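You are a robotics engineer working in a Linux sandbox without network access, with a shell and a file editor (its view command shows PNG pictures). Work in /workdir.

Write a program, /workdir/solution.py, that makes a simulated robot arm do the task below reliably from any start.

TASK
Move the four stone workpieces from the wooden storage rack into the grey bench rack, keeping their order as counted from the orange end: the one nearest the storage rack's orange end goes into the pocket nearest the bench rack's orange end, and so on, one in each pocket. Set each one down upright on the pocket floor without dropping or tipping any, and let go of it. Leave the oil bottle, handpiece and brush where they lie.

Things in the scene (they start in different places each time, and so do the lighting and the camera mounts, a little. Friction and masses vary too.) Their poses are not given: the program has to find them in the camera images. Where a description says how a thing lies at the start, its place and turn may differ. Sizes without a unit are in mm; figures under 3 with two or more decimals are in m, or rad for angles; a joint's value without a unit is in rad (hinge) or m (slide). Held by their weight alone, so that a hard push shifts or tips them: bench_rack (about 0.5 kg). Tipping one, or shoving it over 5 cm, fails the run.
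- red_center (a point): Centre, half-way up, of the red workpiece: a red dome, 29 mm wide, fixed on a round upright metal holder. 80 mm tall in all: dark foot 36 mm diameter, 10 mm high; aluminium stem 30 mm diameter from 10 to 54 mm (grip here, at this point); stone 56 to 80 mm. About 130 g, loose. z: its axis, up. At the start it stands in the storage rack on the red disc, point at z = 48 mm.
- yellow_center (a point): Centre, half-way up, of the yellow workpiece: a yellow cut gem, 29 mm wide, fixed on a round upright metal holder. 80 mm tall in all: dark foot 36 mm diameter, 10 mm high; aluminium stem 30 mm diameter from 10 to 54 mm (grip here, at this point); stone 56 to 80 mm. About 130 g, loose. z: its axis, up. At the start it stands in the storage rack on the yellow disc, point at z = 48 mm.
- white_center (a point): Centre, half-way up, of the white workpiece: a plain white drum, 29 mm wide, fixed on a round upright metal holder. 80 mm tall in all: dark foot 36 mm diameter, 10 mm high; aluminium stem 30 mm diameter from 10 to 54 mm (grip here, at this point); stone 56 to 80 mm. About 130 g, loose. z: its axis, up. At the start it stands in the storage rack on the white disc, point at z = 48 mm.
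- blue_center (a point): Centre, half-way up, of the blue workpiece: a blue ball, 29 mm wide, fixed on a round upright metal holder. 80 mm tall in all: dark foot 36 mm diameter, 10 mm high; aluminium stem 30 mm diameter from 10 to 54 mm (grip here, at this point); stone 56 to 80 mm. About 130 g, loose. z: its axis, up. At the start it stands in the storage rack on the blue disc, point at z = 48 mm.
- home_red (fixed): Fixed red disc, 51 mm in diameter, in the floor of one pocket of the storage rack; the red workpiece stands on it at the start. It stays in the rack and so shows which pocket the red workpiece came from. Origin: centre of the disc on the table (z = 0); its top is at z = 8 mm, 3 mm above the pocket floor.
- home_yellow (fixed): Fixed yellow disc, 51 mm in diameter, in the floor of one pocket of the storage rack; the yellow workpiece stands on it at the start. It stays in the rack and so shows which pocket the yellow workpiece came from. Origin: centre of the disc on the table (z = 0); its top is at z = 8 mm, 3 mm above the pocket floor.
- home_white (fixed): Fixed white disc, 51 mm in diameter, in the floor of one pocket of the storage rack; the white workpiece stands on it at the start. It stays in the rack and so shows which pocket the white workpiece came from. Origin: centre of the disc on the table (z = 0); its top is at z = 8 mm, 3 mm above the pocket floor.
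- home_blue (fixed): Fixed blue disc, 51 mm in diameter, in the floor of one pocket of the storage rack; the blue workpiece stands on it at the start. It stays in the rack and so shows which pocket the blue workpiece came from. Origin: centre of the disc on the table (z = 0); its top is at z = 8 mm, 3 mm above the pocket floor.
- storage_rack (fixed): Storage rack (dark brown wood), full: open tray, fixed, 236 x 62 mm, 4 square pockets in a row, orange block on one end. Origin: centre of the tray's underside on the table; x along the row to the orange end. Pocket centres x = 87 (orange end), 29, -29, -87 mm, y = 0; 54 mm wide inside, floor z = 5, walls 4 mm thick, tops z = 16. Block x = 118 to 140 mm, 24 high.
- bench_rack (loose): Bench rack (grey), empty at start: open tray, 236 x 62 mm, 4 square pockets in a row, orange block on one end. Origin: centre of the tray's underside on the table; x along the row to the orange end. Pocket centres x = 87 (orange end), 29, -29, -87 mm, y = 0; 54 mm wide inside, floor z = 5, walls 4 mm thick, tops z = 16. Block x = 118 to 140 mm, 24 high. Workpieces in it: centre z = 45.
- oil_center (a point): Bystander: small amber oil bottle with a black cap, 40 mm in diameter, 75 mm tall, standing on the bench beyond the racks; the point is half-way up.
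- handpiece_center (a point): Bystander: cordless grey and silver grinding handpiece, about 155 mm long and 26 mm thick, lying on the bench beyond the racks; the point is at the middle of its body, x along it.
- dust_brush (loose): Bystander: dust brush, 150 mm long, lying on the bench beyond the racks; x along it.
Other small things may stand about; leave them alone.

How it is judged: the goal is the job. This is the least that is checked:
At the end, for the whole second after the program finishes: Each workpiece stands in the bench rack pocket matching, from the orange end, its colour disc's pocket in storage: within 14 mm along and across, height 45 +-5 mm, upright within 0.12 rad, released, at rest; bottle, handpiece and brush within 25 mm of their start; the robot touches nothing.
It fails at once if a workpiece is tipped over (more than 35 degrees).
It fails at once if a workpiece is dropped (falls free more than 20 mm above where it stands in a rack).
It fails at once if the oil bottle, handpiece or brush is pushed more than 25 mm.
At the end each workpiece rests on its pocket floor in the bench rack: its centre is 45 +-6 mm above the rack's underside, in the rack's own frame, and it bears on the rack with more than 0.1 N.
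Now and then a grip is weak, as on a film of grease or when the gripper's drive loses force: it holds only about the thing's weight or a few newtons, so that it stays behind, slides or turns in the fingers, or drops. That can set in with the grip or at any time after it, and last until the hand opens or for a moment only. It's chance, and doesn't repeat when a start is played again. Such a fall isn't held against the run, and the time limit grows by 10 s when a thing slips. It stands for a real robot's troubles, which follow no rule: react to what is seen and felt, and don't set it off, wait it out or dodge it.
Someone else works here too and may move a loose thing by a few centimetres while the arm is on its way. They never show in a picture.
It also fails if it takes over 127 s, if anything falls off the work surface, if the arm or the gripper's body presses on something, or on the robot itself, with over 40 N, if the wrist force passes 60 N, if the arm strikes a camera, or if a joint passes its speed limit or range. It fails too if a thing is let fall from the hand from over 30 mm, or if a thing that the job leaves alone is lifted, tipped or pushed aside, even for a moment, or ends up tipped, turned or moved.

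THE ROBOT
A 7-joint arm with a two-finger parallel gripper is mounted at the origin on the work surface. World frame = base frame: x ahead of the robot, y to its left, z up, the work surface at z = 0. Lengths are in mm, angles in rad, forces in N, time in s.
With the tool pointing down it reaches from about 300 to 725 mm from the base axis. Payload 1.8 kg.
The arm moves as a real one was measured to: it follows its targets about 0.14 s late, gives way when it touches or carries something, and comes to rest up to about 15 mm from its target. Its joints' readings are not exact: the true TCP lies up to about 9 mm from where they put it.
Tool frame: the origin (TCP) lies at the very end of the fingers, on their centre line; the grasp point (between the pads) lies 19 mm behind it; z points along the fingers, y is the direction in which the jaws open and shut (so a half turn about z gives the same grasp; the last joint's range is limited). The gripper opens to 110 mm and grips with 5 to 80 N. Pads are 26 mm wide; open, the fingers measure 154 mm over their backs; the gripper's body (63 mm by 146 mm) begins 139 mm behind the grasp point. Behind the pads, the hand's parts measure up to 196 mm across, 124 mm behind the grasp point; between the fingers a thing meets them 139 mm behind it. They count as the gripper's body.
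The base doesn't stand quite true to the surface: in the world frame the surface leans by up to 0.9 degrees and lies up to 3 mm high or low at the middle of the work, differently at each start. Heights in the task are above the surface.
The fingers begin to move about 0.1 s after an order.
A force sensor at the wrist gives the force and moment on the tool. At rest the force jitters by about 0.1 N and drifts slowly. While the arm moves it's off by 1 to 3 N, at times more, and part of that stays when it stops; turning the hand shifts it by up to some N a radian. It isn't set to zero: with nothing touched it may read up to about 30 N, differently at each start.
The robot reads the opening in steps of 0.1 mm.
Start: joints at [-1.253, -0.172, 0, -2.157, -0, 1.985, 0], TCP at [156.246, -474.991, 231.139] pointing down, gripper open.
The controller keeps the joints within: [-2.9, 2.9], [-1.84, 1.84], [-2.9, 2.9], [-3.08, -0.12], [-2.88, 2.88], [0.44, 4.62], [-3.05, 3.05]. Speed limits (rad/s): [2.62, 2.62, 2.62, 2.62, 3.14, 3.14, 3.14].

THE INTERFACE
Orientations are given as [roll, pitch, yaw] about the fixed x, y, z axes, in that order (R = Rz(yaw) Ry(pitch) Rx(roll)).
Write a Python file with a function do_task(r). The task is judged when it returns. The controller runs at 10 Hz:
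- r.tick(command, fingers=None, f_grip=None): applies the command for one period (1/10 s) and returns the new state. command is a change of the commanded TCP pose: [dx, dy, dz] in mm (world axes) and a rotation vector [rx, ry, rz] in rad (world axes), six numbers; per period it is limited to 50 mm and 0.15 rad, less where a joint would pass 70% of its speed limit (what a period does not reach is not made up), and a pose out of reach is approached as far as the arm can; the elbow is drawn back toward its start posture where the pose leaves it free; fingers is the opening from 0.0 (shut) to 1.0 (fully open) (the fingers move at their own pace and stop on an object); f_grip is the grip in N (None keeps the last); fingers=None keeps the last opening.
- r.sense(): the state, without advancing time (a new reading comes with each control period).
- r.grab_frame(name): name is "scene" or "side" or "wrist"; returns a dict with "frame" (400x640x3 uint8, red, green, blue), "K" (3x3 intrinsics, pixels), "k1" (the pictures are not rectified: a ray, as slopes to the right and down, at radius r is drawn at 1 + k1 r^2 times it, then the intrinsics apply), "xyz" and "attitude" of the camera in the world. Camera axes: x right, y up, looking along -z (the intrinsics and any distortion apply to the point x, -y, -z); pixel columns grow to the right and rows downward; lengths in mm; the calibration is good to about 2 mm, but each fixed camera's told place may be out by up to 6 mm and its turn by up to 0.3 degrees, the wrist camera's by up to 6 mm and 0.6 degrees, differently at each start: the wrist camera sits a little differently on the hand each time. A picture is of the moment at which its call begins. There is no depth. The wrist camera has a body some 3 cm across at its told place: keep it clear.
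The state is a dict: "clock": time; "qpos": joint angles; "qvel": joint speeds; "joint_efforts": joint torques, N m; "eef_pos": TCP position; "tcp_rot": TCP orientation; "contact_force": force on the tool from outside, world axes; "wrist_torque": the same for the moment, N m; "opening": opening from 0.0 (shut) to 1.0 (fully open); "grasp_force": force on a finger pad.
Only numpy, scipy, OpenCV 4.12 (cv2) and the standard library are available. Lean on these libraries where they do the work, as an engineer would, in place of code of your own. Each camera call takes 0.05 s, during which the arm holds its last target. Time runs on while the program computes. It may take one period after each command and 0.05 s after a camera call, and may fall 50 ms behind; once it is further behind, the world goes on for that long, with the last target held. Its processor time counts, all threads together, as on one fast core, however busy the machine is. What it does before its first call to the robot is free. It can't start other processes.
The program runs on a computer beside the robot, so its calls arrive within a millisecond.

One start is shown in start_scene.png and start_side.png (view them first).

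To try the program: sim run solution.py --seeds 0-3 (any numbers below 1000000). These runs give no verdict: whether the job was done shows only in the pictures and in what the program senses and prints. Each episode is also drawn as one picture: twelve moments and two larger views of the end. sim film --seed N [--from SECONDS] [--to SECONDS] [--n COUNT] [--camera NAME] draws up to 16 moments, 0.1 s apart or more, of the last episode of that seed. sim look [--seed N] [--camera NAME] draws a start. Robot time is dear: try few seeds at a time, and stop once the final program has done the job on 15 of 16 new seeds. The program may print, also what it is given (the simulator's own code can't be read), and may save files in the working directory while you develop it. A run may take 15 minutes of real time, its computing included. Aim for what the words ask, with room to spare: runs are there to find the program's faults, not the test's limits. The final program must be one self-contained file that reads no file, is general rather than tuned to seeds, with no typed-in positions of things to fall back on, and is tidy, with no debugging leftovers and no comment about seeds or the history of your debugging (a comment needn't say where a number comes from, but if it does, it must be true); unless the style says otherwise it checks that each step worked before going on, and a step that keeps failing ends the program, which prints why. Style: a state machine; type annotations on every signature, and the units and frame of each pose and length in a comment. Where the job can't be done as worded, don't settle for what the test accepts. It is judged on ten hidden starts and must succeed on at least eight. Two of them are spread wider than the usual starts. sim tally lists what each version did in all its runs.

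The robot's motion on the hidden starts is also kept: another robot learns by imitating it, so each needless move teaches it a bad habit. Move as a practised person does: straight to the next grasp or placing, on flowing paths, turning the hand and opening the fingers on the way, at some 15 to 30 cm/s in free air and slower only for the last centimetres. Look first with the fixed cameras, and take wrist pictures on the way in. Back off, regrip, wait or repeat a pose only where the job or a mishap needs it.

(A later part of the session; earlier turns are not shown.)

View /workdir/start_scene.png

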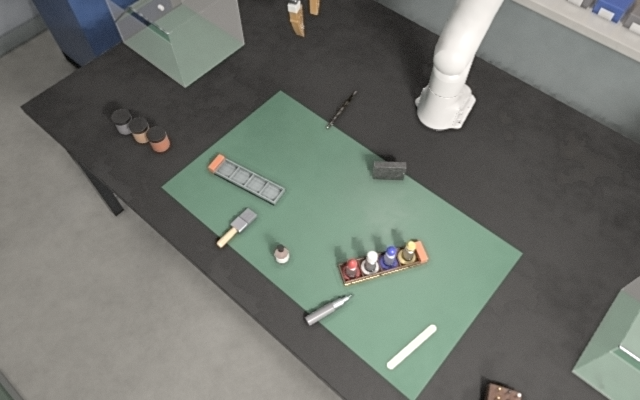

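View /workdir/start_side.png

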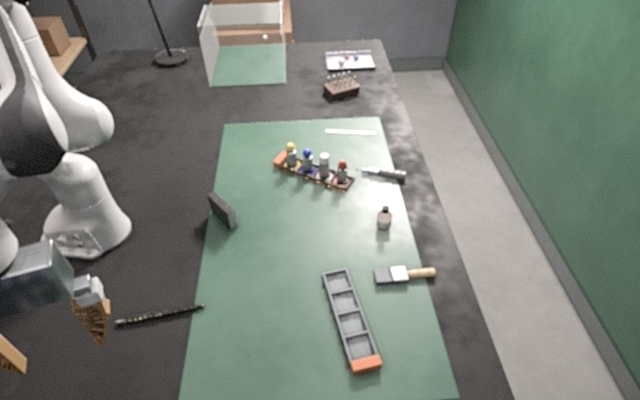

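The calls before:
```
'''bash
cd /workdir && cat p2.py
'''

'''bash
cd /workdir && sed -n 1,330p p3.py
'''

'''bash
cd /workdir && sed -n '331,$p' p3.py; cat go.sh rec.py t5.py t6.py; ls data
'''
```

```text


# ---------------------------------------------------------------- moving the arm

STEP_TIME = 0.125      # s per control step, with a wrist picture after every second one
LAG_STEPS = 1.45       # control steps by which the arm trails its target
GAIN = 0.7             # how much of the tracking error is added to the command
SWING_GAIN = 0.2       # the same for the swing about the base, which rings at a high gain
SPEED = 280.0          # mm/s in free air
LANDING_SPEED = 32.0   # mm/s just before a piece touches down
ACCELERATION = 450.0   # mm/s^2
MM_PER_RAD = 260.0     # a turn of the hand takes as long as this much travel
SMOOTHING = 0.4        # s over which a path is averaged, so that the arm does not swing
CORNER = 45.0          # mm of each leg that a rounded corner takes
BASE_BERTH = 310.0     # mm from the base axis that a path keeps
GRIP_FORCE = 30.0      # N


def hand_rotation(pose: Array) -> Rotation:
    """Orientation of the tool frame at a hand pose."""
    return Rotation.from_euler("xyz", [np.pi, pose[4], pose[3]])


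class Arch:
    """A timed path between hand poses: up, across at a given TCP height and down, with rounded corners."""

    def __init__(self, start: Array, goal: Array, height: float, landing: bool) -> None:
        """height is in mm, world. A landing arch ends at landing speed instead of at rest."""
        first, last = start.copy(), goal.copy()  # hand poses at the two corners
        first[2], last[2] = max(start[2], height), max(goal[2], height)
        crossing = (last - first) * min(0.5, CORNER / max(self.lengths(last - first), 1.0))
        share = np.linspace(0, 1, 30)[:, None]
        rise = (first - start) * min(1.0, CORNER / max(first[2] - start[2], 1.0))
        fall = (goal - last) * min(1.0, CORNER / max(last[2] - goal[2], 1.0))
        knots = np.vstack([start, first - (1 - share) ** 2 * rise + share ** 2 * crossing,
                           last - (1 - share) ** 2 * crossing + share ** 2 * fall, goal])
        knot_distance = np.r_[0, np.cumsum(self.lengths(np.diff(knots, axis=0)) + 1e-6)]
        distance, gap = np.linspace(0, knot_distance[-1], int(knot_distance[-1] / 4) + 5, retstep=True)  # mm
        self.poses = np.stack([np.interp(distance, knot_distance, column) for column in knots.T], 1)
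        radius = np.linalg.norm(self.poses[:, :2], axis=1)  # mm from the base axis
        self.poses[:, :2] *= np.maximum(1, min(BASE_BERTH, radius[0], radius[-1]) / radius)[:, None]

        bend = np.linalg.norm(np.gradient(np.gradient(self.poses[:, :3], gap, axis=0), gap, axis=0), axis=1)  # 1/mm
        speed = np.minimum(SPEED, np.sqrt(2 * ACCELERATION / np.maximum(bend, 1e-6)))
        self.end_speed = LANDING_SPEED if landing else 0.0
        speed[0], speed[-1] = 0.0, self.end_speed
        speed = np.sqrt((speed ** 2 + 2 * ACCELERATION * np.abs(distance - distance[:, None])).min(1))
        self.times = np.r_[0, np.cumsum(2 * gap / (speed[1:] + speed[:-1]))]  # s

    @staticmethod
    def lengths(moves: Array) -> Array:
        """How long moves between hand poses are, as mm of travel."""
        turn = np.hypot(moves[..., 3], 1.7 * moves[..., 4])  # rad; leaning swings the whole forearm, so it counts more
        return np.maximum(np.linalg.norm(moves[..., :3], axis=-1), MM_PER_RAD * turn)

    def at(self, time: float) -> Array:
        """The hand pose at a time (s) after the start."""
        times = time + np.linspace(-SMOOTHING / 2, SMOOTHING / 2, 15)
        pose = np.array([np.interp(times, self.times, column).mean() for column in self.poses.T])
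        pose[2] -= self.end_speed * np.maximum(times - self.times[-1], 0).mean()
        return pose


class Arm:
    """Follows hand poses step by step, trimming away most of the error that friction and load leave."""

    def __init__(self, robot: Any) -> None:
        self.robot = robot
        self.state = robot.sense()
        self.target = np.r_[self.state["eef_pos"], self.state["tcp_rot"][2], 0.0]  # hand pose
        self.recent = [self.target] * 3  # the last targets, newest first
        self.sent_position, self.sent_rotation = self.target[:3], hand_rotation(self.target)  # mm, world
        self.sent_at = self.clock
        self.trim = np.zeros(6)      # added to the target: mm and rotation vector, world
        self.arrears = np.zeros(6)   # the part of the trim that makes up for commands cut short
        self.opening = FULL_OPENING  # mm, as ordered

    @property
    def clock(self) -> float:
        return self.state["clock"]

    @property
    def hand(self) -> Hand:
        return Hand.of(self.state)

    @property
    def error(self) -> Array:
        """Where the hand should be by now less where it is: mm and rotation vector, world."""
        lag = LAG_STEPS - 0.5 * (self.clock - self.sent_at) / STEP_TIME
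        due = np.array([np.interp(lag, range(3), column) for column in np.transpose(self.recent)])
        hand = self.hand
        return np.r_[due[:3] - hand.tcp, (hand_rotation(due) * Rotation.from_matrix(hand.axes.T)).as_rotvec()]

    def wrist_view(self, mount_error: Array) -> View:
        """A wrist picture, corrected for the camera's mount_error (mm, tool frame)."""
        hand = Hand.of(self.robot.sense())
        view = View(self.robot.grab_frame("wrist"), hand, mount_error)
        self.state = self.robot.sense()
        return view

    def halt(self) -> None:
        """Take the target back to where the hand is."""
        self.target = np.r_[self.hand.tcp, self.target[3:]]
        self.recent = [self.target] * 3

    def step(self, target: Array, touching: bool) -> None:
        """Send one hand pose. Where the hand may touch something, it is not pushed down any harder."""
        error, height_trim = self.error, self.trim[2]
        if not touching:
            stride = Arch.lengths(self.recent[0] - self.recent[2]) / 2  # mm per step
            usual = np.repeat([2.5, 0.02], 3) + 0.8 * stride / np.repeat([1, MM_PER_RAD], 3)  # mm, rad
            self.arrears += 0.3 * np.clip(error - np.clip(error, -usual, usual), -2 * usual, 2 * usual)
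        swing = np.r_[heading(np.arctan2(target[0], -target[1])), np.zeros(3)]
        self.trim = GAIN * error + (SWING_GAIN - GAIN) * (error @ swing) * swing + self.arrears
        if touching:
            self.trim[2] = max(self.trim[2], min(height_trim, self.arrears[2]))
        position = target[:3] + self.trim[:3]
        turn = (Rotation.from_rotvec(self.trim[3:]) * hand_rotation(target) * self.sent_rotation.inv()).as_rotvec()
        move = position - self.sent_position
        move /= max(1.0, np.linalg.norm(move) / 49)     # mm, within the controller's limit per period
        turn /= max(1.0, np.linalg.norm(turn) / 0.148)  # rad, likewise
        self.state = self.robot.tick([*move, *turn], fingers=self.opening / FULL_OPENING, f_grip=GRIP_FORCE)
        self.sent_position = self.sent_position + move
        self.sent_rotation = Rotation.from_rotvec(turn) * self.sent_rotation
        self.target, self.recent, self.sent_at = target, [target] + self.recent[:2], self.clock

    def arch_to(self, goal: Callable[[], Array], height: float, landing: bool = False) -> Iterator[Array]:
        """Hand poses, one per step, on an arch of a height (mm, world) that bends as the goal is seen to shift.

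        The pace eases when a joint runs fast, and on the way down until the hand is lined up.
        """
        planned = goal()
        arch = Arch(self.target, planned, height, landing)
        summit_time = arch.times[np.argmax(arch.poses[:, 2] > height - 20)]  # s, within 20 mm of the top
        time, shift = 0.0, np.zeros(5)  # s; change of the hand pose
        while time < arch.times[-1] + (0 if landing else STEP_TIME):
            if time >= summit_time:
                wanted = goal() - planned - shift
                shift += 0.6 * wanted / max(1.0, Arch.lengths(wanted) / 20)  # at most 12 mm per step
            pace = np.interp(np.abs(self.state["qvel"]).max(), [1.5, 2.0], [1, 0.4])  # from rad/s
            if np.linalg.norm((arch.at(time) - planned)[:2]) < 15:  # mm
                miss = Arch.lengths(goal() - planned - shift) + max(0, np.linalg.norm(self.error[:2]) - 8)  # mm
                pace *= np.interp(miss, [4, 12], [1, 0.15]) if time >= summit_time else 1
            time += STEP_TIME * pace
            yield arch.at(time) + shift
```

```text


# ---------------------------------------------------------------- the job

TRAVEL_Z = 128.0   # mm, TCP above the surface: a carried foot clears the standing stones
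LOOK_Z = 200.0     # mm, TCP above the surface when searching
LANDING = 11.0     # mm above its floor from which a piece is lowered at landing speed
BUMP_FORCE = 10.0  # N that stop a move
PICK_LEAN = 0.7    # rad that the hand leans to pick up a lying piece
MAX_LEAN = 1.1     # rad that it may lean to stand the piece up
MAX_MISHAPS = 6    # per piece


class State(Enum):
    SURVEY = auto()
    CHOOSE = auto()
    REACH = auto()
    GRIP = auto()
    CARRY = auto()
    SET_DOWN = auto()
    RELEASE = auto()
    WITHDRAW = auto()
    DONE = auto()
    # Entered only after a mishap:
    PUT_BACK = auto()
    FIND_RACK = auto()
    FIND_PIECE = auto()
    STAND_UP = auto()


class JobFailed(Exception):
    """A step keeps failing; the message says why."""


@dataclass(eq=False)
class Rack:
    edges: Array              # edge samples, rack frame
    pose: Array               # rack pose
    turn: float = 0.0         # rad from the rack's yaw to the hand's when it works there
    seen_at: float = -np.inf  # s, when the wrist camera last measured it

    @property
    def hand_yaw(self) -> float:
        """rad, world."""
        return self.pose[3] + self.turn


@dataclass(eq=False)
class Spot:
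    """A place for a piece's foot. It is kept in a rack's frame, so it follows when the rack is measured anew."""
    rack: Rack
    local: Array  # mm, rack frame

    @staticmethod
    def at(rack: Rack, point: Array) -> "Spot":
        """The spot at a point (mm, world)."""
        return Spot(rack, to_rack(rack.pose, point))

    @property
    def world(self) -> Array:
        """mm, world."""
        return from_rack(self.rack.pose, self.local)

    @property
    def off_centre(self) -> float:
        """mm, along or across the rack, from the middle of the nearest pocket."""
        return max(np.abs(self.local[0] - POCKET_X).min(), abs(self.local[1]))


@dataclass(eq=False)
class Piece:
    colour: str
    spot: Spot  # where it is or, while it is held, where it was taken from
    home: Spot  # the middle of its pocket's floor in the bench rack
    axis: Array = field(default_factory=UP.copy)  # from foot to stone, world
    seen_at: float = -np.inf  # s, when the wrist camera last saw it at its spot
    mishaps: int = 0

    @property
    def tilt(self) -> float:
        """rad from upright."""
        return float(np.arccos(self.axis[2]))

    @property
    def at_home(self) -> bool:
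        return (self.spot.rack is self.home.rack and not self.tilt
                and np.abs(self.spot.local - self.home.local).max() < POCKET_HALF - FOOT_RADIUS - 1)


@dataclass
class Hold:
    """How a piece sits in the hand."""
    gripped_foot: Array  # mm, tool frame
    axis: Array          # tool frame
    pitch: float         # rad, of the hand when it sets the piece down
    slide: float = 0.0   # mm that it has been seen to slide out since it was gripped

    @property
    def foot(self) -> Array:
        """mm, tool frame."""
        return self.gripped_foot - self.slide * self.axis

    def pose_for(self, point: Array, yaw: float) -> Array:
        """The hand pose at a yaw that sets the piece down with its foot at a point (mm, world)."""
        pose = np.r_[point, yaw, self.pitch]
        pose[:3] -= hand_rotation(pose).apply(self.foot)
        return pose


def handy_yaw(yaw: float, point: Array, previous: float) -> float:
    """Of the hand yaws that give the same grasp at a point (mm, world), the handiest after the previous yaw."""
    bearing = np.arctan2(point[1], point[0])  # the yaw at which the last joint is in the middle of its range
    options = [option for option in yaw + np.pi * np.arange(-5, 5) if abs(option - bearing) < 2.4]
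    return min(options, key=lambda option: abs(option - previous))


def reach_margin(points: Array, yaw: float, pitch: float) -> Array:
    """By how much (mm) the wrist is within its reach, with the TCP at world points and the hand leaning by pitch."""
    radius = np.linalg.norm((points + TOOL_LENGTH * np.sin(pitch) * heading(yaw))[..., :2], axis=-1)
    return np.minimum(radius - WRIST_REACH[0], WRIST_REACH[1] - radius)


class Job:
    """The state machine: each state is a method that returns the next state."""

    storage: Rack
    bench: Rack
    piece: Piece          # the one being worked on
    destination: Spot     # where it is being taken
    mount_error: Array    # of the wrist camera: mm, tool frame
    overview: View        # the scene camera's picture in which the racks were found
    overview_pose: Array  # rack pose of the storage rack in that picture

    def __init__(self, robot: Any) -> None:
        self.robot = robot
        self.arm = Arm(robot)
        self.pieces: list[Piece] = []  # in the order in which they are moved
        self.hold: Optional[Hold] = None
        self.forces: list[Array] = []  # N, world, one reading per step

    def run(self) -> None:
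        state = State.SURVEY
        while state is not State.DONE:
            state = getattr(self, state.name.lower())()

    # ---- sensing on the move

    def step(self, target: Array, touching: bool = False) -> None:
        """Move on to a hand pose, and take a wrist picture every second time."""
        self.arm.step(target, touching)
        self.forces.append(self.arm.state["contact_force"])
        if len(self.forces) % 2 == 0:
            self.observe(self.arm.wrist_view(self.mount_error))

    def move_to(self, goal: Array) -> None:
        """Rise, then cross to a hand pose."""
        for target in self.arm.arch_to(lambda: goal, goal[2]):
            self.step(target)

    def push(self) -> Array:
        """The force on the hand (N, world) beyond what the sensor has been reading lately."""
        return self.forces[-1] - np.median(self.forces[-12:], axis=0)

    def bumped(self) -> bool:
        """Whether the hand has just run into something; if so, it is stopped."""
        if np.linalg.norm(self.push()) < BUMP_FORCE:
            return False
        self.arm.halt()
        return True

    def gripping(self) -> bool:
        return self.arm.state["grasp_force"] > GRIP_FORCE / 2

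    def dropped(self) -> bool:
        return self.arm.hand.opening < STEM_WIDTH / 2

    def observe(self, view: View) -> None:
        """Bring racks, pieces and the hold up to date from a wrist picture."""
        resting = [piece for piece in self.pieces if self.hold is None or piece is not self.piece]
        feet = [piece.spot.world for piece in resting]
        if self.hold is not None:
            self.observe_hold(view, self.hold)
            self.observe_rack(view, self.bench, [*feet, view.hand.to_world(self.hold.foot)])
            return
        for rack in (self.storage, self.bench):
            self.observe_rack(view, rack, feet)
        for piece in resting:
            nearby = np.linalg.norm((piece.spot.world - view.hand.tcp)[:2]) < 130  # mm
            if nearby and piece.spot.rack.seen_at > 0 and view.hand.opening > CLEAR_OPENING:
                self.observe_piece(view, piece)

    def observe_hold(self, view: View, hold: Hold) -> None:
        """Measure how far (mm) the held piece has slid along its axis; a few mm are taken for noise."""
        axis = view.hand.axes @ hold.axis
        shift = fit_stone(view, self.piece.colour, view.hand.to_world(hold.gripped_foot), axis,
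                          np.array([-axis, view.hand.axes[:, 1]]), grid(np.arange(-4, 46, 2), span(2, 1)))
        if shift is not None:
            hold.slide = shift[0] if shift[0] > (2 if hold.slide else 5) else 0.0

    def observe_rack(self, view: View, rack: Rack, feet: Sequence[Array]) -> None:
        """Measure a rack, partly hidden by pieces on feet (mm, world); search further if it seems to have moved."""
        sighting = measure_rack(view, rack.edges, rack.pose, feet)
        doubtful = sighting.support < 0.72 or np.linalg.norm(sighting.pose[:2] - rack.pose[:2]) > 12  # mm
        aim = self.piece.spot if self.hold is None else self.piece.home
        offset = view.hand.tcp - aim.world  # mm, world
        approaching = rack is aim.rack and np.linalg.norm(offset[:2]) < 200 and offset[2] > 60
        if doubtful and approaching and (rack is self.bench or rack.seen_at < 0):
            sighting = max(sighting, search_moved_rack(view, rack.edges, rack.pose, feet), key=lambda s: s.weight)
        if rack is self.bench and sighting.weight > 0:
            sighting = settle_pocket(view, rack.edges, sighting, feet)
        unmoved = rack.seen_at > 0 and np.linalg.norm(sighting.pose[:3] - rack.pose[:3]) < 5  # mm
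        convincing = sighting.support >= 0.72 and not sighting.glimpse
        if sighting.sharp and (convincing or (unmoved and sighting.support > 0.6)):
            rack.pose, rack.seen_at = sighting.pose, self.arm.clock

    def observe_piece(self, view: View, piece: Piece) -> None:
        """Measure where a resting piece is, within 10 mm of its spot."""
        foot = piece.spot.world
        shift = fit_stone(view, piece.colour, foot, piece.axis, np.eye(3)[:2], grid(span(10, 1), span(10, 1)))
        if shift is not None:
            piece.spot, piece.seen_at = Spot.at(piece.spot.rack, foot + [*shift, 0]), self.arm.clock

    # ---- planning

    def mishap(self, reason: str, remedy: State) -> State:
        """Report what went wrong and go on to its remedy, unless this piece keeps giving trouble."""
        self.piece.mishaps += 1
        if self.piece.mishaps > MAX_MISHAPS:
            raise JobFailed(f"too many mishaps with the {self.piece.colour} piece, the last: {reason}")
        print(f"{self.arm.clock:.1f} s, {self.piece.colour} piece: {reason}")
        return remedy

    def surface_under(self, point: Array) -> Array:
        """The point of the work surface under a point (mm, world), going by the heights of the racks."""
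        racks = np.array([self.storage.pose, self.bench.pose if self.bench.seen_at > 0 else self.storage.pose])
        nearness = 1 / (1 + np.sum((racks[:, :2] - point[:2]) ** 2, axis=1))
        return np.r_[point[:2], np.average(racks[:, 2], weights=nearness)]

    def travel_height(self) -> float:
        """TCP height (mm, world) for crossing the bench."""
        return max(self.storage.pose[2], self.bench.pose[2]) + TRAVEL_Z

    def clutter(self) -> KDTree:
        """Surface points (x, y in mm, world) that are not bare mat."""
        points = grid(np.arange(100, 950, 8), np.arange(-800, 800, 8), [0])  # mm, world: all within reach
        points = points[self.overview.cover(self.overview.colour_maps()["mat"], points[:, None]) < 0.3]
        points += (self.storage.pose - self.overview_pose)[:3]
        return KDTree(np.vstack([points, from_rack(self.bench.pose, self.bench.edges[:, 0])])[:, :2])

    def grasp_angles(self) -> tuple[float, float]:
        """Hand yaw and pitch (rad) for gripping the piece as it stands, leans or lies."""
        piece, foot, previous = self.piece, self.piece.spot.world, self.arm.target[3]
        if piece.tilt:  # lean over the stone's end as far as the surface and the arm's reach allow
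            toward = np.arctan2(piece.axis[1], piece.axis[0])
            leans = np.minimum(piece.tilt, PICK_LEAN - np.array([0, 0.1, 0.2]))
            lean = next((lean for lean in leans if reach_margin(foot + GRIP_Z * piece.axis, toward, lean) > 0), 0.0)
            yaw = handy_yaw(toward, foot, np.arctan2(foot[1], foot[0]))
            return yaw, lean * np.cos(yaw - toward)
        if piece.spot.off_centre < POCKET_HALF:  # jaws across the row
            return piece.spot.rack.hand_yaw, 0.0
        yaws = np.array([handy_yaw(yaw, foot, previous) for yaw in previous + span(1.5, 0.25)])
        fingers = foot + np.array([-45, -32, 32, 45])[:, None, None] * heading(yaws + np.pi / 2)  # mm, world
        room = np.minimum(self.clutter().query(fingers[..., :2])[0].min(0), 30)  # mm
        return yaws[np.argmax(room - 3 * np.abs(yaws - previous))], 0.0

    def bare_place(self, pitch: float) -> tuple[Array, float]:
        """A bare surface point nearby (mm, world), and a yaw (rad) at which the hand can lean there by pitch."""
        start, clutter = self.arm.target, self.clutter()
        points = grid(start[0] + span(260, 20), start[1] + span(260, 20), [0])  # mm, world
        options = []
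        for yaw in start[3] + span(2.4, 0.2):
            under_hand = points + np.array([0, 60, 120])[:, None, None] * np.sign(pitch) * heading(yaw)
            room = np.minimum(clutter.query(under_hand[..., :2])[0], 80).T @ [4, 2, 1]  # mm, weighted
            feasible = ((reach_margin(points, yaw, pitch) > 60) & (reach_margin(points, yaw, 0.0) > 60)
                        & (np.abs(yaw - np.arctan2(points[:, 1], points[:, 0])) < 1.7))
            scores = room - 0.2 * np.linalg.norm(points - start[:3], axis=1) - 25 * abs(yaw - start[3]) + 1e3 * feasible
            options.append((scores.max(), yaw, scores.argmax()))
        _, yaw, best = max(options)
        return self.surface_under(points[best]), yaw

    def descending_on(self, goal: Array) -> bool:
        """Whether the hand is on its way down onto a hand pose and 15 to 50 mm above it."""
        offset = self.arm.target - goal  # mm, world
        return np.linalg.norm(offset[:2]) < 5 and 15 < offset[2] < 50 and self.arm.target[2] < self.arm.recent[1][2]

    # ---- states

    def survey(self) -> State:
        """Find the racks with the scene camera, calibrate the wrist camera and settle the order of work."""
        for _ in range(3):
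            self.overview = View(self.robot.grab_frame("scene"))
            found = find_racks(self.overview)
            self.mount_error = measure_mount_error(self.arm.wrist_view(np.zeros(3)))
            if found is not None and self.mount_error is not None:
                break
        else:
            raise JobFailed("the racks were not found" if found is None else "the fingertips were not found")
        self.overview_pose, bench_pose, pockets = found
        self.storage, self.bench = Rack(rack_edges(pockets), self.overview_pose), Rack(rack_edges({}), bench_pose)
        yaw = self.arm.target[3] / 3  # between the hand's yaw now and straight ahead
        for rack in (self.storage, self.bench, self.storage):  # as little turning between the racks as can be
            yaw = handy_yaw(rack.pose[3], rack.pose, yaw)
            rack.turn = yaw - rack.pose[3]
        self.pieces = [Piece(colour, Spot(self.storage, np.array([POCKET_X[pocket], 0, DISC_Z])),
                             Spot(self.bench, np.array([POCKET_X[pocket], 0, FLOOR_Z])))
                       for colour, pocket in pockets.items()]
        # Start at the end from which the wrist camera looks along the empty rack.
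        self.pieces.sort(key=lambda piece: piece.home.local[0] * np.cos(self.bench.turn))
        return State.CHOOSE

    def choose(self) -> State:
        """Take the first piece that does not stand in its pocket."""
        waiting = [piece for piece in self.pieces if not piece.at_home]
        if not waiting:
            return State.WITHDRAW
        self.piece = waiting[0]
        if self.piece.spot.rack is self.bench:
            return self.mishap("it does not sit well in its pocket", State.FIND_PIECE)
        return State.REACH

    def reach(self) -> State:
        """Bring the open fingers down on either side of the stem, and check that they get there."""
        piece, rack, began = self.piece, self.piece.spot.rack, self.arm.clock
        yaw, pitch = self.grasp_angles()
        turn = yaw - rack.pose[3]
        room = 13 + 18 * max(piece.axis[2], 0)  # mm that the fingers may go below the grip point
        depth = min(PAD_DEPTH, (room - PAD_HALF_WIDTH * abs(np.sin(pitch))) / np.cos(pitch))

        def goal() -> Array:
            pose = np.r_[piece.spot.world + GRIP_Z * piece.axis, rack.pose[3] + turn, pitch]
```

```text
            pose[:3] += hand_rotation(pose).apply([0, 0, depth])
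            return pose

        self.arm.opening = WORK_OPENING
        overhead = Arch.lengths((goal() - self.arm.target) * [1, 1, 0, 1, 1]) < 12  # mm
        for target in self.arm.arch_to(goal, goal()[2] if overhead else self.travel_height()):
            self.step(target)
            if self.bumped():
                if np.linalg.norm(goal()[:3] - self.arm.hand.tcp) < 7:  # mm
                    return State.GRIP
                return self.mishap("the fingers met something on the way", State.FIND_PIECE)
            if self.descending_on(goal()) and piece.seen_at < began - 10:  # s
                return self.mishap("it is not where it was", State.FIND_PIECE)
        for _ in range(12):
            if np.abs(goal()[:3] - self.arm.target[:3] + self.arm.error[:3]).max() < 4.5:  # mm
                return State.GRIP
            self.step(goal())
        return self.mishap("the hand does not get there", State.FIND_PIECE)

    def grip(self) -> State:
        """Close the fingers and check that they press on something as wide as the stem."""
        self.arm.opening = 0.0
        for _ in range(6):
            self.step(self.arm.target, touching=True)
            hand = self.arm.hand
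            if self.gripping() and abs(hand.opening - STEM_WIDTH) < 6:  # mm
                centred = np.array([1, 0, 1])  # the jaws have centred and squared it along their own axis
                axis = unit(self.piece.axis @ hand.axes * centred)
                self.hold = Hold(hand.to_tool(self.piece.spot.world) * centred, axis, np.arctan2(-axis[0], -axis[2]))
                return State.CARRY if abs(self.hold.axis[0]) < 0.2 else State.STAND_UP
            if self.dropped():
                return self.mishap("the fingers closed on nothing", State.FIND_PIECE)
        return self.mishap("the grip is weak or askew", State.RELEASE)

    def carry(self) -> State:
        """Lift the piece over the others and bring it down to just above its pocket's floor."""
        piece, self.destination = self.piece, self.piece.home

        def goal() -> Array:
            return self.hold.pose_for(piece.home.world + LANDING * UP, self.bench.hand_yaw)

        for target in self.arm.arch_to(goal, self.travel_height(), landing=True):
            self.step(target)
            if self.dropped():
                return self.mishap("it slipped out of the fingers", State.FIND_PIECE)
            lifting = not piece.tilt and np.linalg.norm(target[:2] - piece.spot.world[:2]) < 12  # mm
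            if lifting and (self.hold.slide > 10 or not self.gripping()):
                return self.mishap("the grip gives way as it is lifted", State.PUT_BACK)
            if self.bumped():
                if np.linalg.norm(target[:2] - goal()[:2]) < 5:  # mm
                    break
                return self.mishap("it met something on the way", State.FIND_RACK)
            if self.descending_on(goal()) and self.arm.clock - self.bench.seen_at > 1.2:  # s
                return self.mishap("the bench rack is not where it was", State.FIND_RACK)
        return State.SET_DOWN

    def set_down(self) -> State:
        """Lower the piece until the wrist feels it stand, and check that it is where it should be."""
        yaw, height = self.arm.target[3], self.arm.target[2]  # rad and mm, world
        for _ in range(30):
            foot = self.arm.hand.to_world(self.hold.foot) - self.destination.world  # mm from the destination
            aligned = np.linalg.norm(foot[:2]) < 5.5 or self.destination.off_centre > POCKET_HALF
            if self.dropped():
                return self.mishap("it slipped out of the fingers", State.FIND_PIECE)
            room = self.arm.hand.tcp[2] - self.destination.world[2]  # mm under the fingertips
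            gave_way = room < 9 or (room < 17 and (self.push()[2] > 1.8 or not self.gripping()))  # a weak grip
            if self.push()[2] > 3 or gave_way:
                rack_in_place = self.destination.rack is self.storage or self.arm.clock - self.bench.seen_at < 1.5
                if foot[2] < 6 or (aligned and rack_in_place and self.push()[2] > 6):
                    return State.RELEASE
                if self.push()[2] > 6:
                    break
            if aligned or foot[2] < 8:
                height -= LANDING_SPEED * STEP_TIME
            target = self.hold.pose_for(self.destination.world, yaw)
            self.step(np.r_[target[:2], height, target[3:]], touching=height < target[2] + 5)
        self.arm.halt()
        return self.mishap("it does not get down to the floor", State.FIND_RACK)

    def release(self) -> State:
        """Stop pressing, open the fingers and check that they have let go."""
        if self.hold is not None:
            foot, axis = self.arm.hand.to_world(self.hold.foot), self.arm.hand.axes @ self.hold.axis
            self.piece.spot = Spot.at(self.destination.rack, np.r_[foot[:2], self.destination.world[2]])
            self.piece.axis = UP if axis[2] > 0.5 else axis
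            self.piece.seen_at, self.hold = -np.inf, None
        self.arm.halt()
        self.arm.opening = WORK_OPENING
        for _ in range(12):
            self.step(self.arm.target, touching=True)
            if self.arm.hand.opening > CLEAR_OPENING:
                return State.CHOOSE
        raise JobFailed("the fingers do not open")

    def withdraw(self) -> State:
        """Rise clear of the pieces and check that each has been seen standing in its pocket."""
        self.move_to(np.r_[self.arm.target[:2], self.travel_height(), self.arm.target[3:]])
        for piece in self.pieces:
            if not (piece.at_home and piece.seen_at > 0):
                self.piece = piece
                return self.mishap("it was not seen standing in its pocket", State.FIND_PIECE)
        return State.DONE

    def put_back(self) -> State:
        """Lower a sliding piece to where it was taken from, to grip it anew."""
        self.destination = self.piece.spot
        if self.arm.hand.to_world(self.hold.gripped_foot)[2] < self.destination.world[2] + 2:
            return State.RELEASE
        goal = self.hold.pose_for(self.destination.world + LANDING * UP, self.arm.target[3])
        if self.arm.target[2] > goal[2]:
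            for target in self.arm.arch_to(lambda: goal, goal[2], landing=True):
                self.step(target)
                if self.dropped() or self.bumped():
                    break
        return State.SET_DOWN

    def find_rack(self) -> State:
        """Carry the piece to where the whole bench rack is in the wrist camera's view."""
        began, yaw = self.arm.clock, self.bench.hand_yaw
        self.move_to(np.r_[self.bench.pose[:3] - 80 * heading(yaw) + (TRAVEL_Z + 30) * UP, yaw, 0.0])
        if self.dropped():
            return self.mishap("it slipped out of the fingers", State.FIND_PIECE)
        if self.bench.seen_at < began:
            return self.mishap("the bench rack is not to be seen", State.FIND_RACK)
        return State.CARRY if abs(self.hold.axis[0]) < 0.2 else State.STAND_UP

    def find_piece(self) -> State:
        """See whether the piece stands in the pocket under the hand; if not, search for it from higher up."""
        piece, centre = self.piece, self.piece.spot.world  # mm, world
        if self.hold is not None:
            centre, self.hold = self.arm.hand.tcp, None
            if np.linalg.norm((centre - piece.home.world)[:2]) < POCKET_HALF:
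                piece.spot, piece.axis = piece.home, UP
        self.arm.opening = WORK_OPENING
        for _ in range(4):
            self.step(self.arm.target)
        if self.arm.clock - piece.seen_at < 2 * STEP_TIME and piece.spot.off_centre < 7 and not piece.tilt:
            return State.CHOOSE if piece.at_home else State.REACH

        yaw = handy_yaw(self.arm.target[3], centre, self.arm.target[3])
        for ahead in (0, -170, 170):  # mm along the camera's direction
            area = self.surface_under(centre + ahead * heading(yaw))
            views = self.stereo_views(area, yaw)
            found = locate_piece(views, piece.colour, area, from_rack(self.storage.pose, piece.home.local))
            if found is not None:
                self.note_found(*found)
                return State.CHOOSE if piece.at_home else State.REACH
        return self.mishap("it is nowhere to be seen", State.FIND_PIECE)

    def stereo_views(self, area: Array, yaw: float) -> list[View]:
        """Two wrist pictures of the surface around a point (mm, world), taken side by side at a hand yaw."""
        middle = area - 70 * heading(yaw) + LOOK_Z * UP  # mm, world: the camera is ahead of the TCP
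        middle[:2] *= np.clip(np.linalg.norm(middle[:2]), 380, 650) / np.linalg.norm(middle[:2])
        stations = [middle + side * heading(yaw + np.pi / 2) for side in (-50, 50)]  # mm, world
        views = []
        for station in sorted(stations, key=lambda point: np.linalg.norm(point - self.arm.target[:3])):
            self.move_to(np.r_[station, yaw, 0.0])
            views.append(self.arm.wrist_view(self.mount_error))
        return views

    def note_found(self, foot: Array, axis: Array) -> None:
        """Record the piece's foot (mm, world) and axis, taking its height from what it evidently rests on."""
        upright = axis[2] > np.cos(0.17)  # rad
        if upright:
            foot, axis = foot + STONE_Z * (axis - UP), UP
        rack = self.bench if Spot.at(self.bench, foot).off_centre < POCKET_HALF else self.storage
        floor = self.surface_under(foot)[2]  # mm, world
        if Spot.at(rack, foot).off_centre < POCKET_HALF:
            floor = rack.pose[2] + (FLOOR_Z if rack is self.bench else DISC_Z)
        gap = foot[2] - FOOT_RADIUS * np.linalg.norm(axis[:2]) - floor  # mm under the foot's lowest point
        if upright or gap < 7:
            foot = foot - gap * UP
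        self.piece.spot, self.piece.axis, self.piece.seen_at = Spot.at(rack, foot), axis, self.arm.clock

    def stand_up(self) -> State:
        """Swing a piece that was picked up lying to upright over a bare spot, to be gripped there from above.

        If the hand would have to lean too far, the piece is first laid down facing a handier way.
        """
        hold, side = self.hold, np.sign(-self.hold.axis[0])
        if -hold.axis[2] > np.cos(MAX_LEAN):
            foot, yaw = self.bare_place(hold.pitch)
        else:
            hold.pitch = side * np.arcsin(hold.axis[2])
            middle, yaw = self.bare_place(-side * PICK_LEAN)
            foot = middle + side * GRIP_Z * heading(yaw) + FOOT_RADIUS * UP
        self.destination = Spot.at(self.storage, foot)
        goal = hold.pose_for(foot + 2 * LANDING * UP, yaw)
        for target in self.arm.arch_to(lambda: goal, self.travel_height() + PAD_DEPTH, landing=True):
            self.step(target)
            if self.dropped():
                return self.mishap("it slipped out of the fingers", State.FIND_PIECE)
            if self.bumped():
                return self.mishap("it met something on the way", State.STAND_UP)
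        return State.SET_DOWN


def do_task(r: Any) -> None:
    try:
        Job(r).run()
        print("All four workpieces stand in the bench rack.")
    except JobFailed as failure:
        print(f"Stopped: {failure}")
# usage: go.sh seeds [extra file]
cat p1.py p2.py p3.py $2 rec.py > dev.py
sim run dev.py --seeds $1 | tee run.log | grep -v KEY
python3 - <<'P'
import re,os
for s,k in re.findall(r'seed (\d+): .*?KEY (\S+)',open('run.log').read(),re.S):
    if os.path.exists(f'data/k{k}.pkl'): 
        import pickle,glob
        L=lambda f:(pickle.load(open(f,'rb')),os.remove(f))[0]
        pickle.dump((L(f'data/k{k}.pkl'),sum([L(f) for f in sorted(glob.glob(f'data/k{k}_*'))],[])),open(f'data/r{s}.pkl','wb'))
P


import pickle as _p
_inner=do_task
class _Rec:
    def __init__(s,r): s.r=r;s.log=[];s.fr=[];s.key=None
    def sense(s): return s.r.sense()
    def tick(s,c,fingers=None,f_grip=None):
        st=s.r.tick(c,fingers,f_grip);s.log.append(dict(st,cmd=np.array(c),fingers=fingers));return st
    def note(s,**k):
        if s.log: s.log[-1].update(k)
    def grab_frame(s,n):
        st=s.r.sense();f=s.r.grab_frame(n);s.fr.append((n,len(s.log)-1,st,f))
        if n=='scene' and not s.key: s.key="%.3f"%f['xyz'][0];print("KEY",s.key)
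        return f
def do_task(r):
    np.set_printoptions(precision=1,suppress=True,linewidth=200)
    q=_Rec(r)
    try: _inner(q)
    finally:
        for p in J[0].pieces: print(' end',p.colour,p.spot.local-p.home.local,p.at_home,round(p.seen_at,1))
        _p.dump(q.log,open(f'data/k{q.key}.pkl','wb'))
        for i in range(0,len(q.fr),70): _p.dump(q.fr[i:i+70],open(f'data/k{q.key}_{i//70}.pkl','wb'))
import sys as _s,time as _t
J=[];_st=Job.step;_ob=Job.observe;_mr=measure_rack;_fs=fit_stone;X=[]
def measure_rack(v,e,*a):
    o=_mr(v,e,*a)
    if o.support: X.append("%s %.2f/%d"%('S' if len(e)>200 else 'B' if len(e)>100 else 'far',o.support,o.weight))
    return o
def fit_stone(v,c,f,a,d,t):
    o=_fs(v,c,f,a,d,t)
    if c==J[0].piece.colour: X.append(f"{c[0]}{o}")
    return o
def _step(s,t,touching=False):
    J[:]=[s];X.clear();_st(s,t,touching)
    s.robot.note(tag=_s._getframe(1).f_code.co_name,target=t,err=s.arm.error,trim=s.arm.arrears.copy(),x=' '.join(X),mount=s.mount_error,P=dict(S=s.storage.pose,B=s.bench.pose),
      feet={p.colour:p.spot.world for p in s.pieces},cur=s.piece.colour,hold=s.hold and (s.hold.foot,s.hold.axis,s.hold.slide),order={p.colour:POCKET_X.index(p.home.local[0]) for p in s.pieces})
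Job.step=_step
_rel=Job.release
def _release(s):
    if s.hold: print(' %.1f release'%s.arm.clock,s.piece.colour,'hold',s.hold.foot,round(s.hold.slide,1),'foot',s.arm.hand.to_world(s.hold.foot)-s.destination.world,'push',s.push())
    return _rel(s)
Job.release=_release
from solution import *
import pickle,time,collections
rng=np.random.default_rng(0)
C=collections.Counter()
for s in range(24):
    d=pickle.load(open(f'data/s{s}.pkl','rb'));ref=find_racks(View(d['scene']));m0=measure_mount_error(View(d['wrist'],Hand.of(d['state']),np.zeros(3)))
    for name,cam,g in (('dark.8','scene',.8),('dark.68','scene',.68),('bright','scene',1.2),('warm','scene',[1.05,1,.94]),('cool','scene',[.95,1,1.05])):
        t=lambda f:dict(f,frame=np.clip(f['frame']*np.array(g),0,255).astype('u1'))
        r=find_racks(View(t(d[cam])));m=measure_mount_error(View(t(d['wrist']),Hand.of(d['state']),np.zeros(3)))
        C[name,'none' if r is None else 'ok' if r[2]==ref[2] and all(np.hypot(*(a-b)[:2])<18 and np.cos(a[3]-b[3])>.995 for a,b in zip(r[:2],ref[:2])) else 'WRONG']+=1
        if m is None or np.abs(m-m0).max()>1.5:C[name,'mount']+=1
print(sorted(C.items()))
class R: sense=lambda s:d['state']
res=[];T=[]
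for s in (4,7,14,15,16,17):
    log,fr=pickle.load(open(f'data/r{s}.pkl','rb'))
    for c in STONE_PROFILES:
        F=[(log[i],st,f) for n,i,st,f in fr[2:] if log[i].get('tag')=='carry' and log[i]['cur']==c][-5:]
        l=F[-1][0];true=l['P']['B'];home=np.array([POCKET_X[l['order'][c]],0,5])
        for k in range(4):
            j=Job(R());dist=rng.uniform(20,55);j.bench=Rack(rack_edges({}),true+np.r_[dist*heading(rng.uniform(0,6.3)),rng.uniform(-.15,.15)],0,1.)
            j.pieces=[Piece(cc,Spot(j.bench,to_rack(true,ft)),Spot(j.bench,home)) for cc,ft in l['feet'].items() if cc==c or abs(to_rack(true,ft)[1])<12 and abs(to_rack(true,ft)[0])<100]
            j.piece=[p for p in j.pieces if p.colour==c][0];j.hold=Hold(*l['hold'][:2],0)
            for l_,st,f in F:
                j.arm.state=st;t=time.process_time();j.observe(View(f,Hand.of(st),l['mount']));T.append(time.process_time()-t)
            e=np.hypot(*(j.piece.home.world-from_rack(true,home))[:2]);res.append('unseen' if j.bench.seen_at==1 else 'ok' if e<4 else 'WRONG')
            if res[-1]!='ok':print(s,c,home[0],round(dist),res[-1],round(e))
print(collections.Counter(res),np.percentile(T,[50,90,100]))
from solution import *
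import pickle
np.set_printoptions(precision=2,suppress=True,linewidth=200)
for s in (4,7,14,15,16,17):
  log,fr=pickle.load(open(f'data/r{s}.pkl','rb'))
  for n,i,st,f in fr[2:]:
    l=log[i];v=View(f,Hand.of(st),l['mount']);feet=dict(l['feet']);e=rack_edges({})
    if l['hold']: feet[l['cur']]=v.hand.to_world(l['hold'][0])
    feet=list(feet.values());a=measure_rack(v,e,l['P']['B'],feet)
    if a.weight>0:
        p=np.r_[58*heading(a.pose[3]),0];r=[measure_rack(v,e,a.pose+k*p,feet,[FINE_TRIALS]) for k in (1,-1)]
        if max(x.weight for x in r)>a.weight or (s==7 and st['clock']<7.2): print(s,round(st['clock'],1),l['tag'],st['eef_pos'][2].round(),[(round(x.support,2),round(x.weight)) for x in [a]+r])
for g in (1,1.1,1.2,[1.05,1,.94],[.95,1,1.05]):
  o=[]
  for s in range(24):
    d=pickle.load(open(f'data/s{s}.pkl','rb'));S,B,_=find_racks(View(d['scene']))
    v=View(dict(d['scene'],frame=np.clip(d['scene']['frame']*np.array(g),0,255).astype('u1')));m=v.colour_maps()
    o.append([block_score(v,m,S[None])[0],*stone_scores(v,m,S[None]).max(-1)[:,0],block_score(v,m,B[None])[0],v.cover(m['grey'],from_rack(B,ON_TRAY)),-v.cover(m['grey'],from_rack(B,AROUND_TRAY))])
  print(g,np.min(o,0),np.mean(o,0))
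loc_317.0.pkl
loc_383.8.pkl
loc_412.0.pkl
loc_427.5.pkl
loc_429.8.pkl
loc_442.6.pkl
loc_478.2.pkl
loc_482.1.pkl
loc_504.6.pkl
loc_512.7.pkl
loc_548.8.pkl
loc_550.5.pkl
loc_552.6.pkl
loc_561.5.pkl
loc_605.9.pkl
loc_613.4.pkl
loc_650.3.pkl
one.pkl
probe.pkl
r0.pkl
r1.pkl
r10.pkl
r1004.pkl
r11.pkl
r12.pkl
r13.pkl
r14.pkl
r15.pkl
r16.pkl
r17.pkl
r2.pkl
r3.pkl
r4.pkl
r5.pkl
r6.pkl
r7.pkl
r8.pkl
r9.pkl
s0.pkl
s1.pkl
s10.pkl
s100.pkl
s101.pkl
s102.pkl
s103.pkl
s104.pkl
s105.pkl
s106.pkl
s107.pkl
s108.pkl
s109.pkl
s11.pkl
s110.pkl
s111.pkl
s112.pkl
s113.pkl
s114.pkl
s115.pkl
s116.pkl
s117.pkl
s118.pkl
s119.pkl
s12.pkl
s120.pkl
s121.pkl
s122.pkl
s123.pkl
s13.pkl
s14.pkl
s15.pkl
s16.pkl
s17.pkl
s18.pkl
s19.pkl
s2.pkl
s20.pkl
s21.pkl
s22.pkl
s23.pkl
s3.pkl
s4.pkl
s5.pkl
s6.pkl
s7.pkl
s8.pkl
s9.pkl
```

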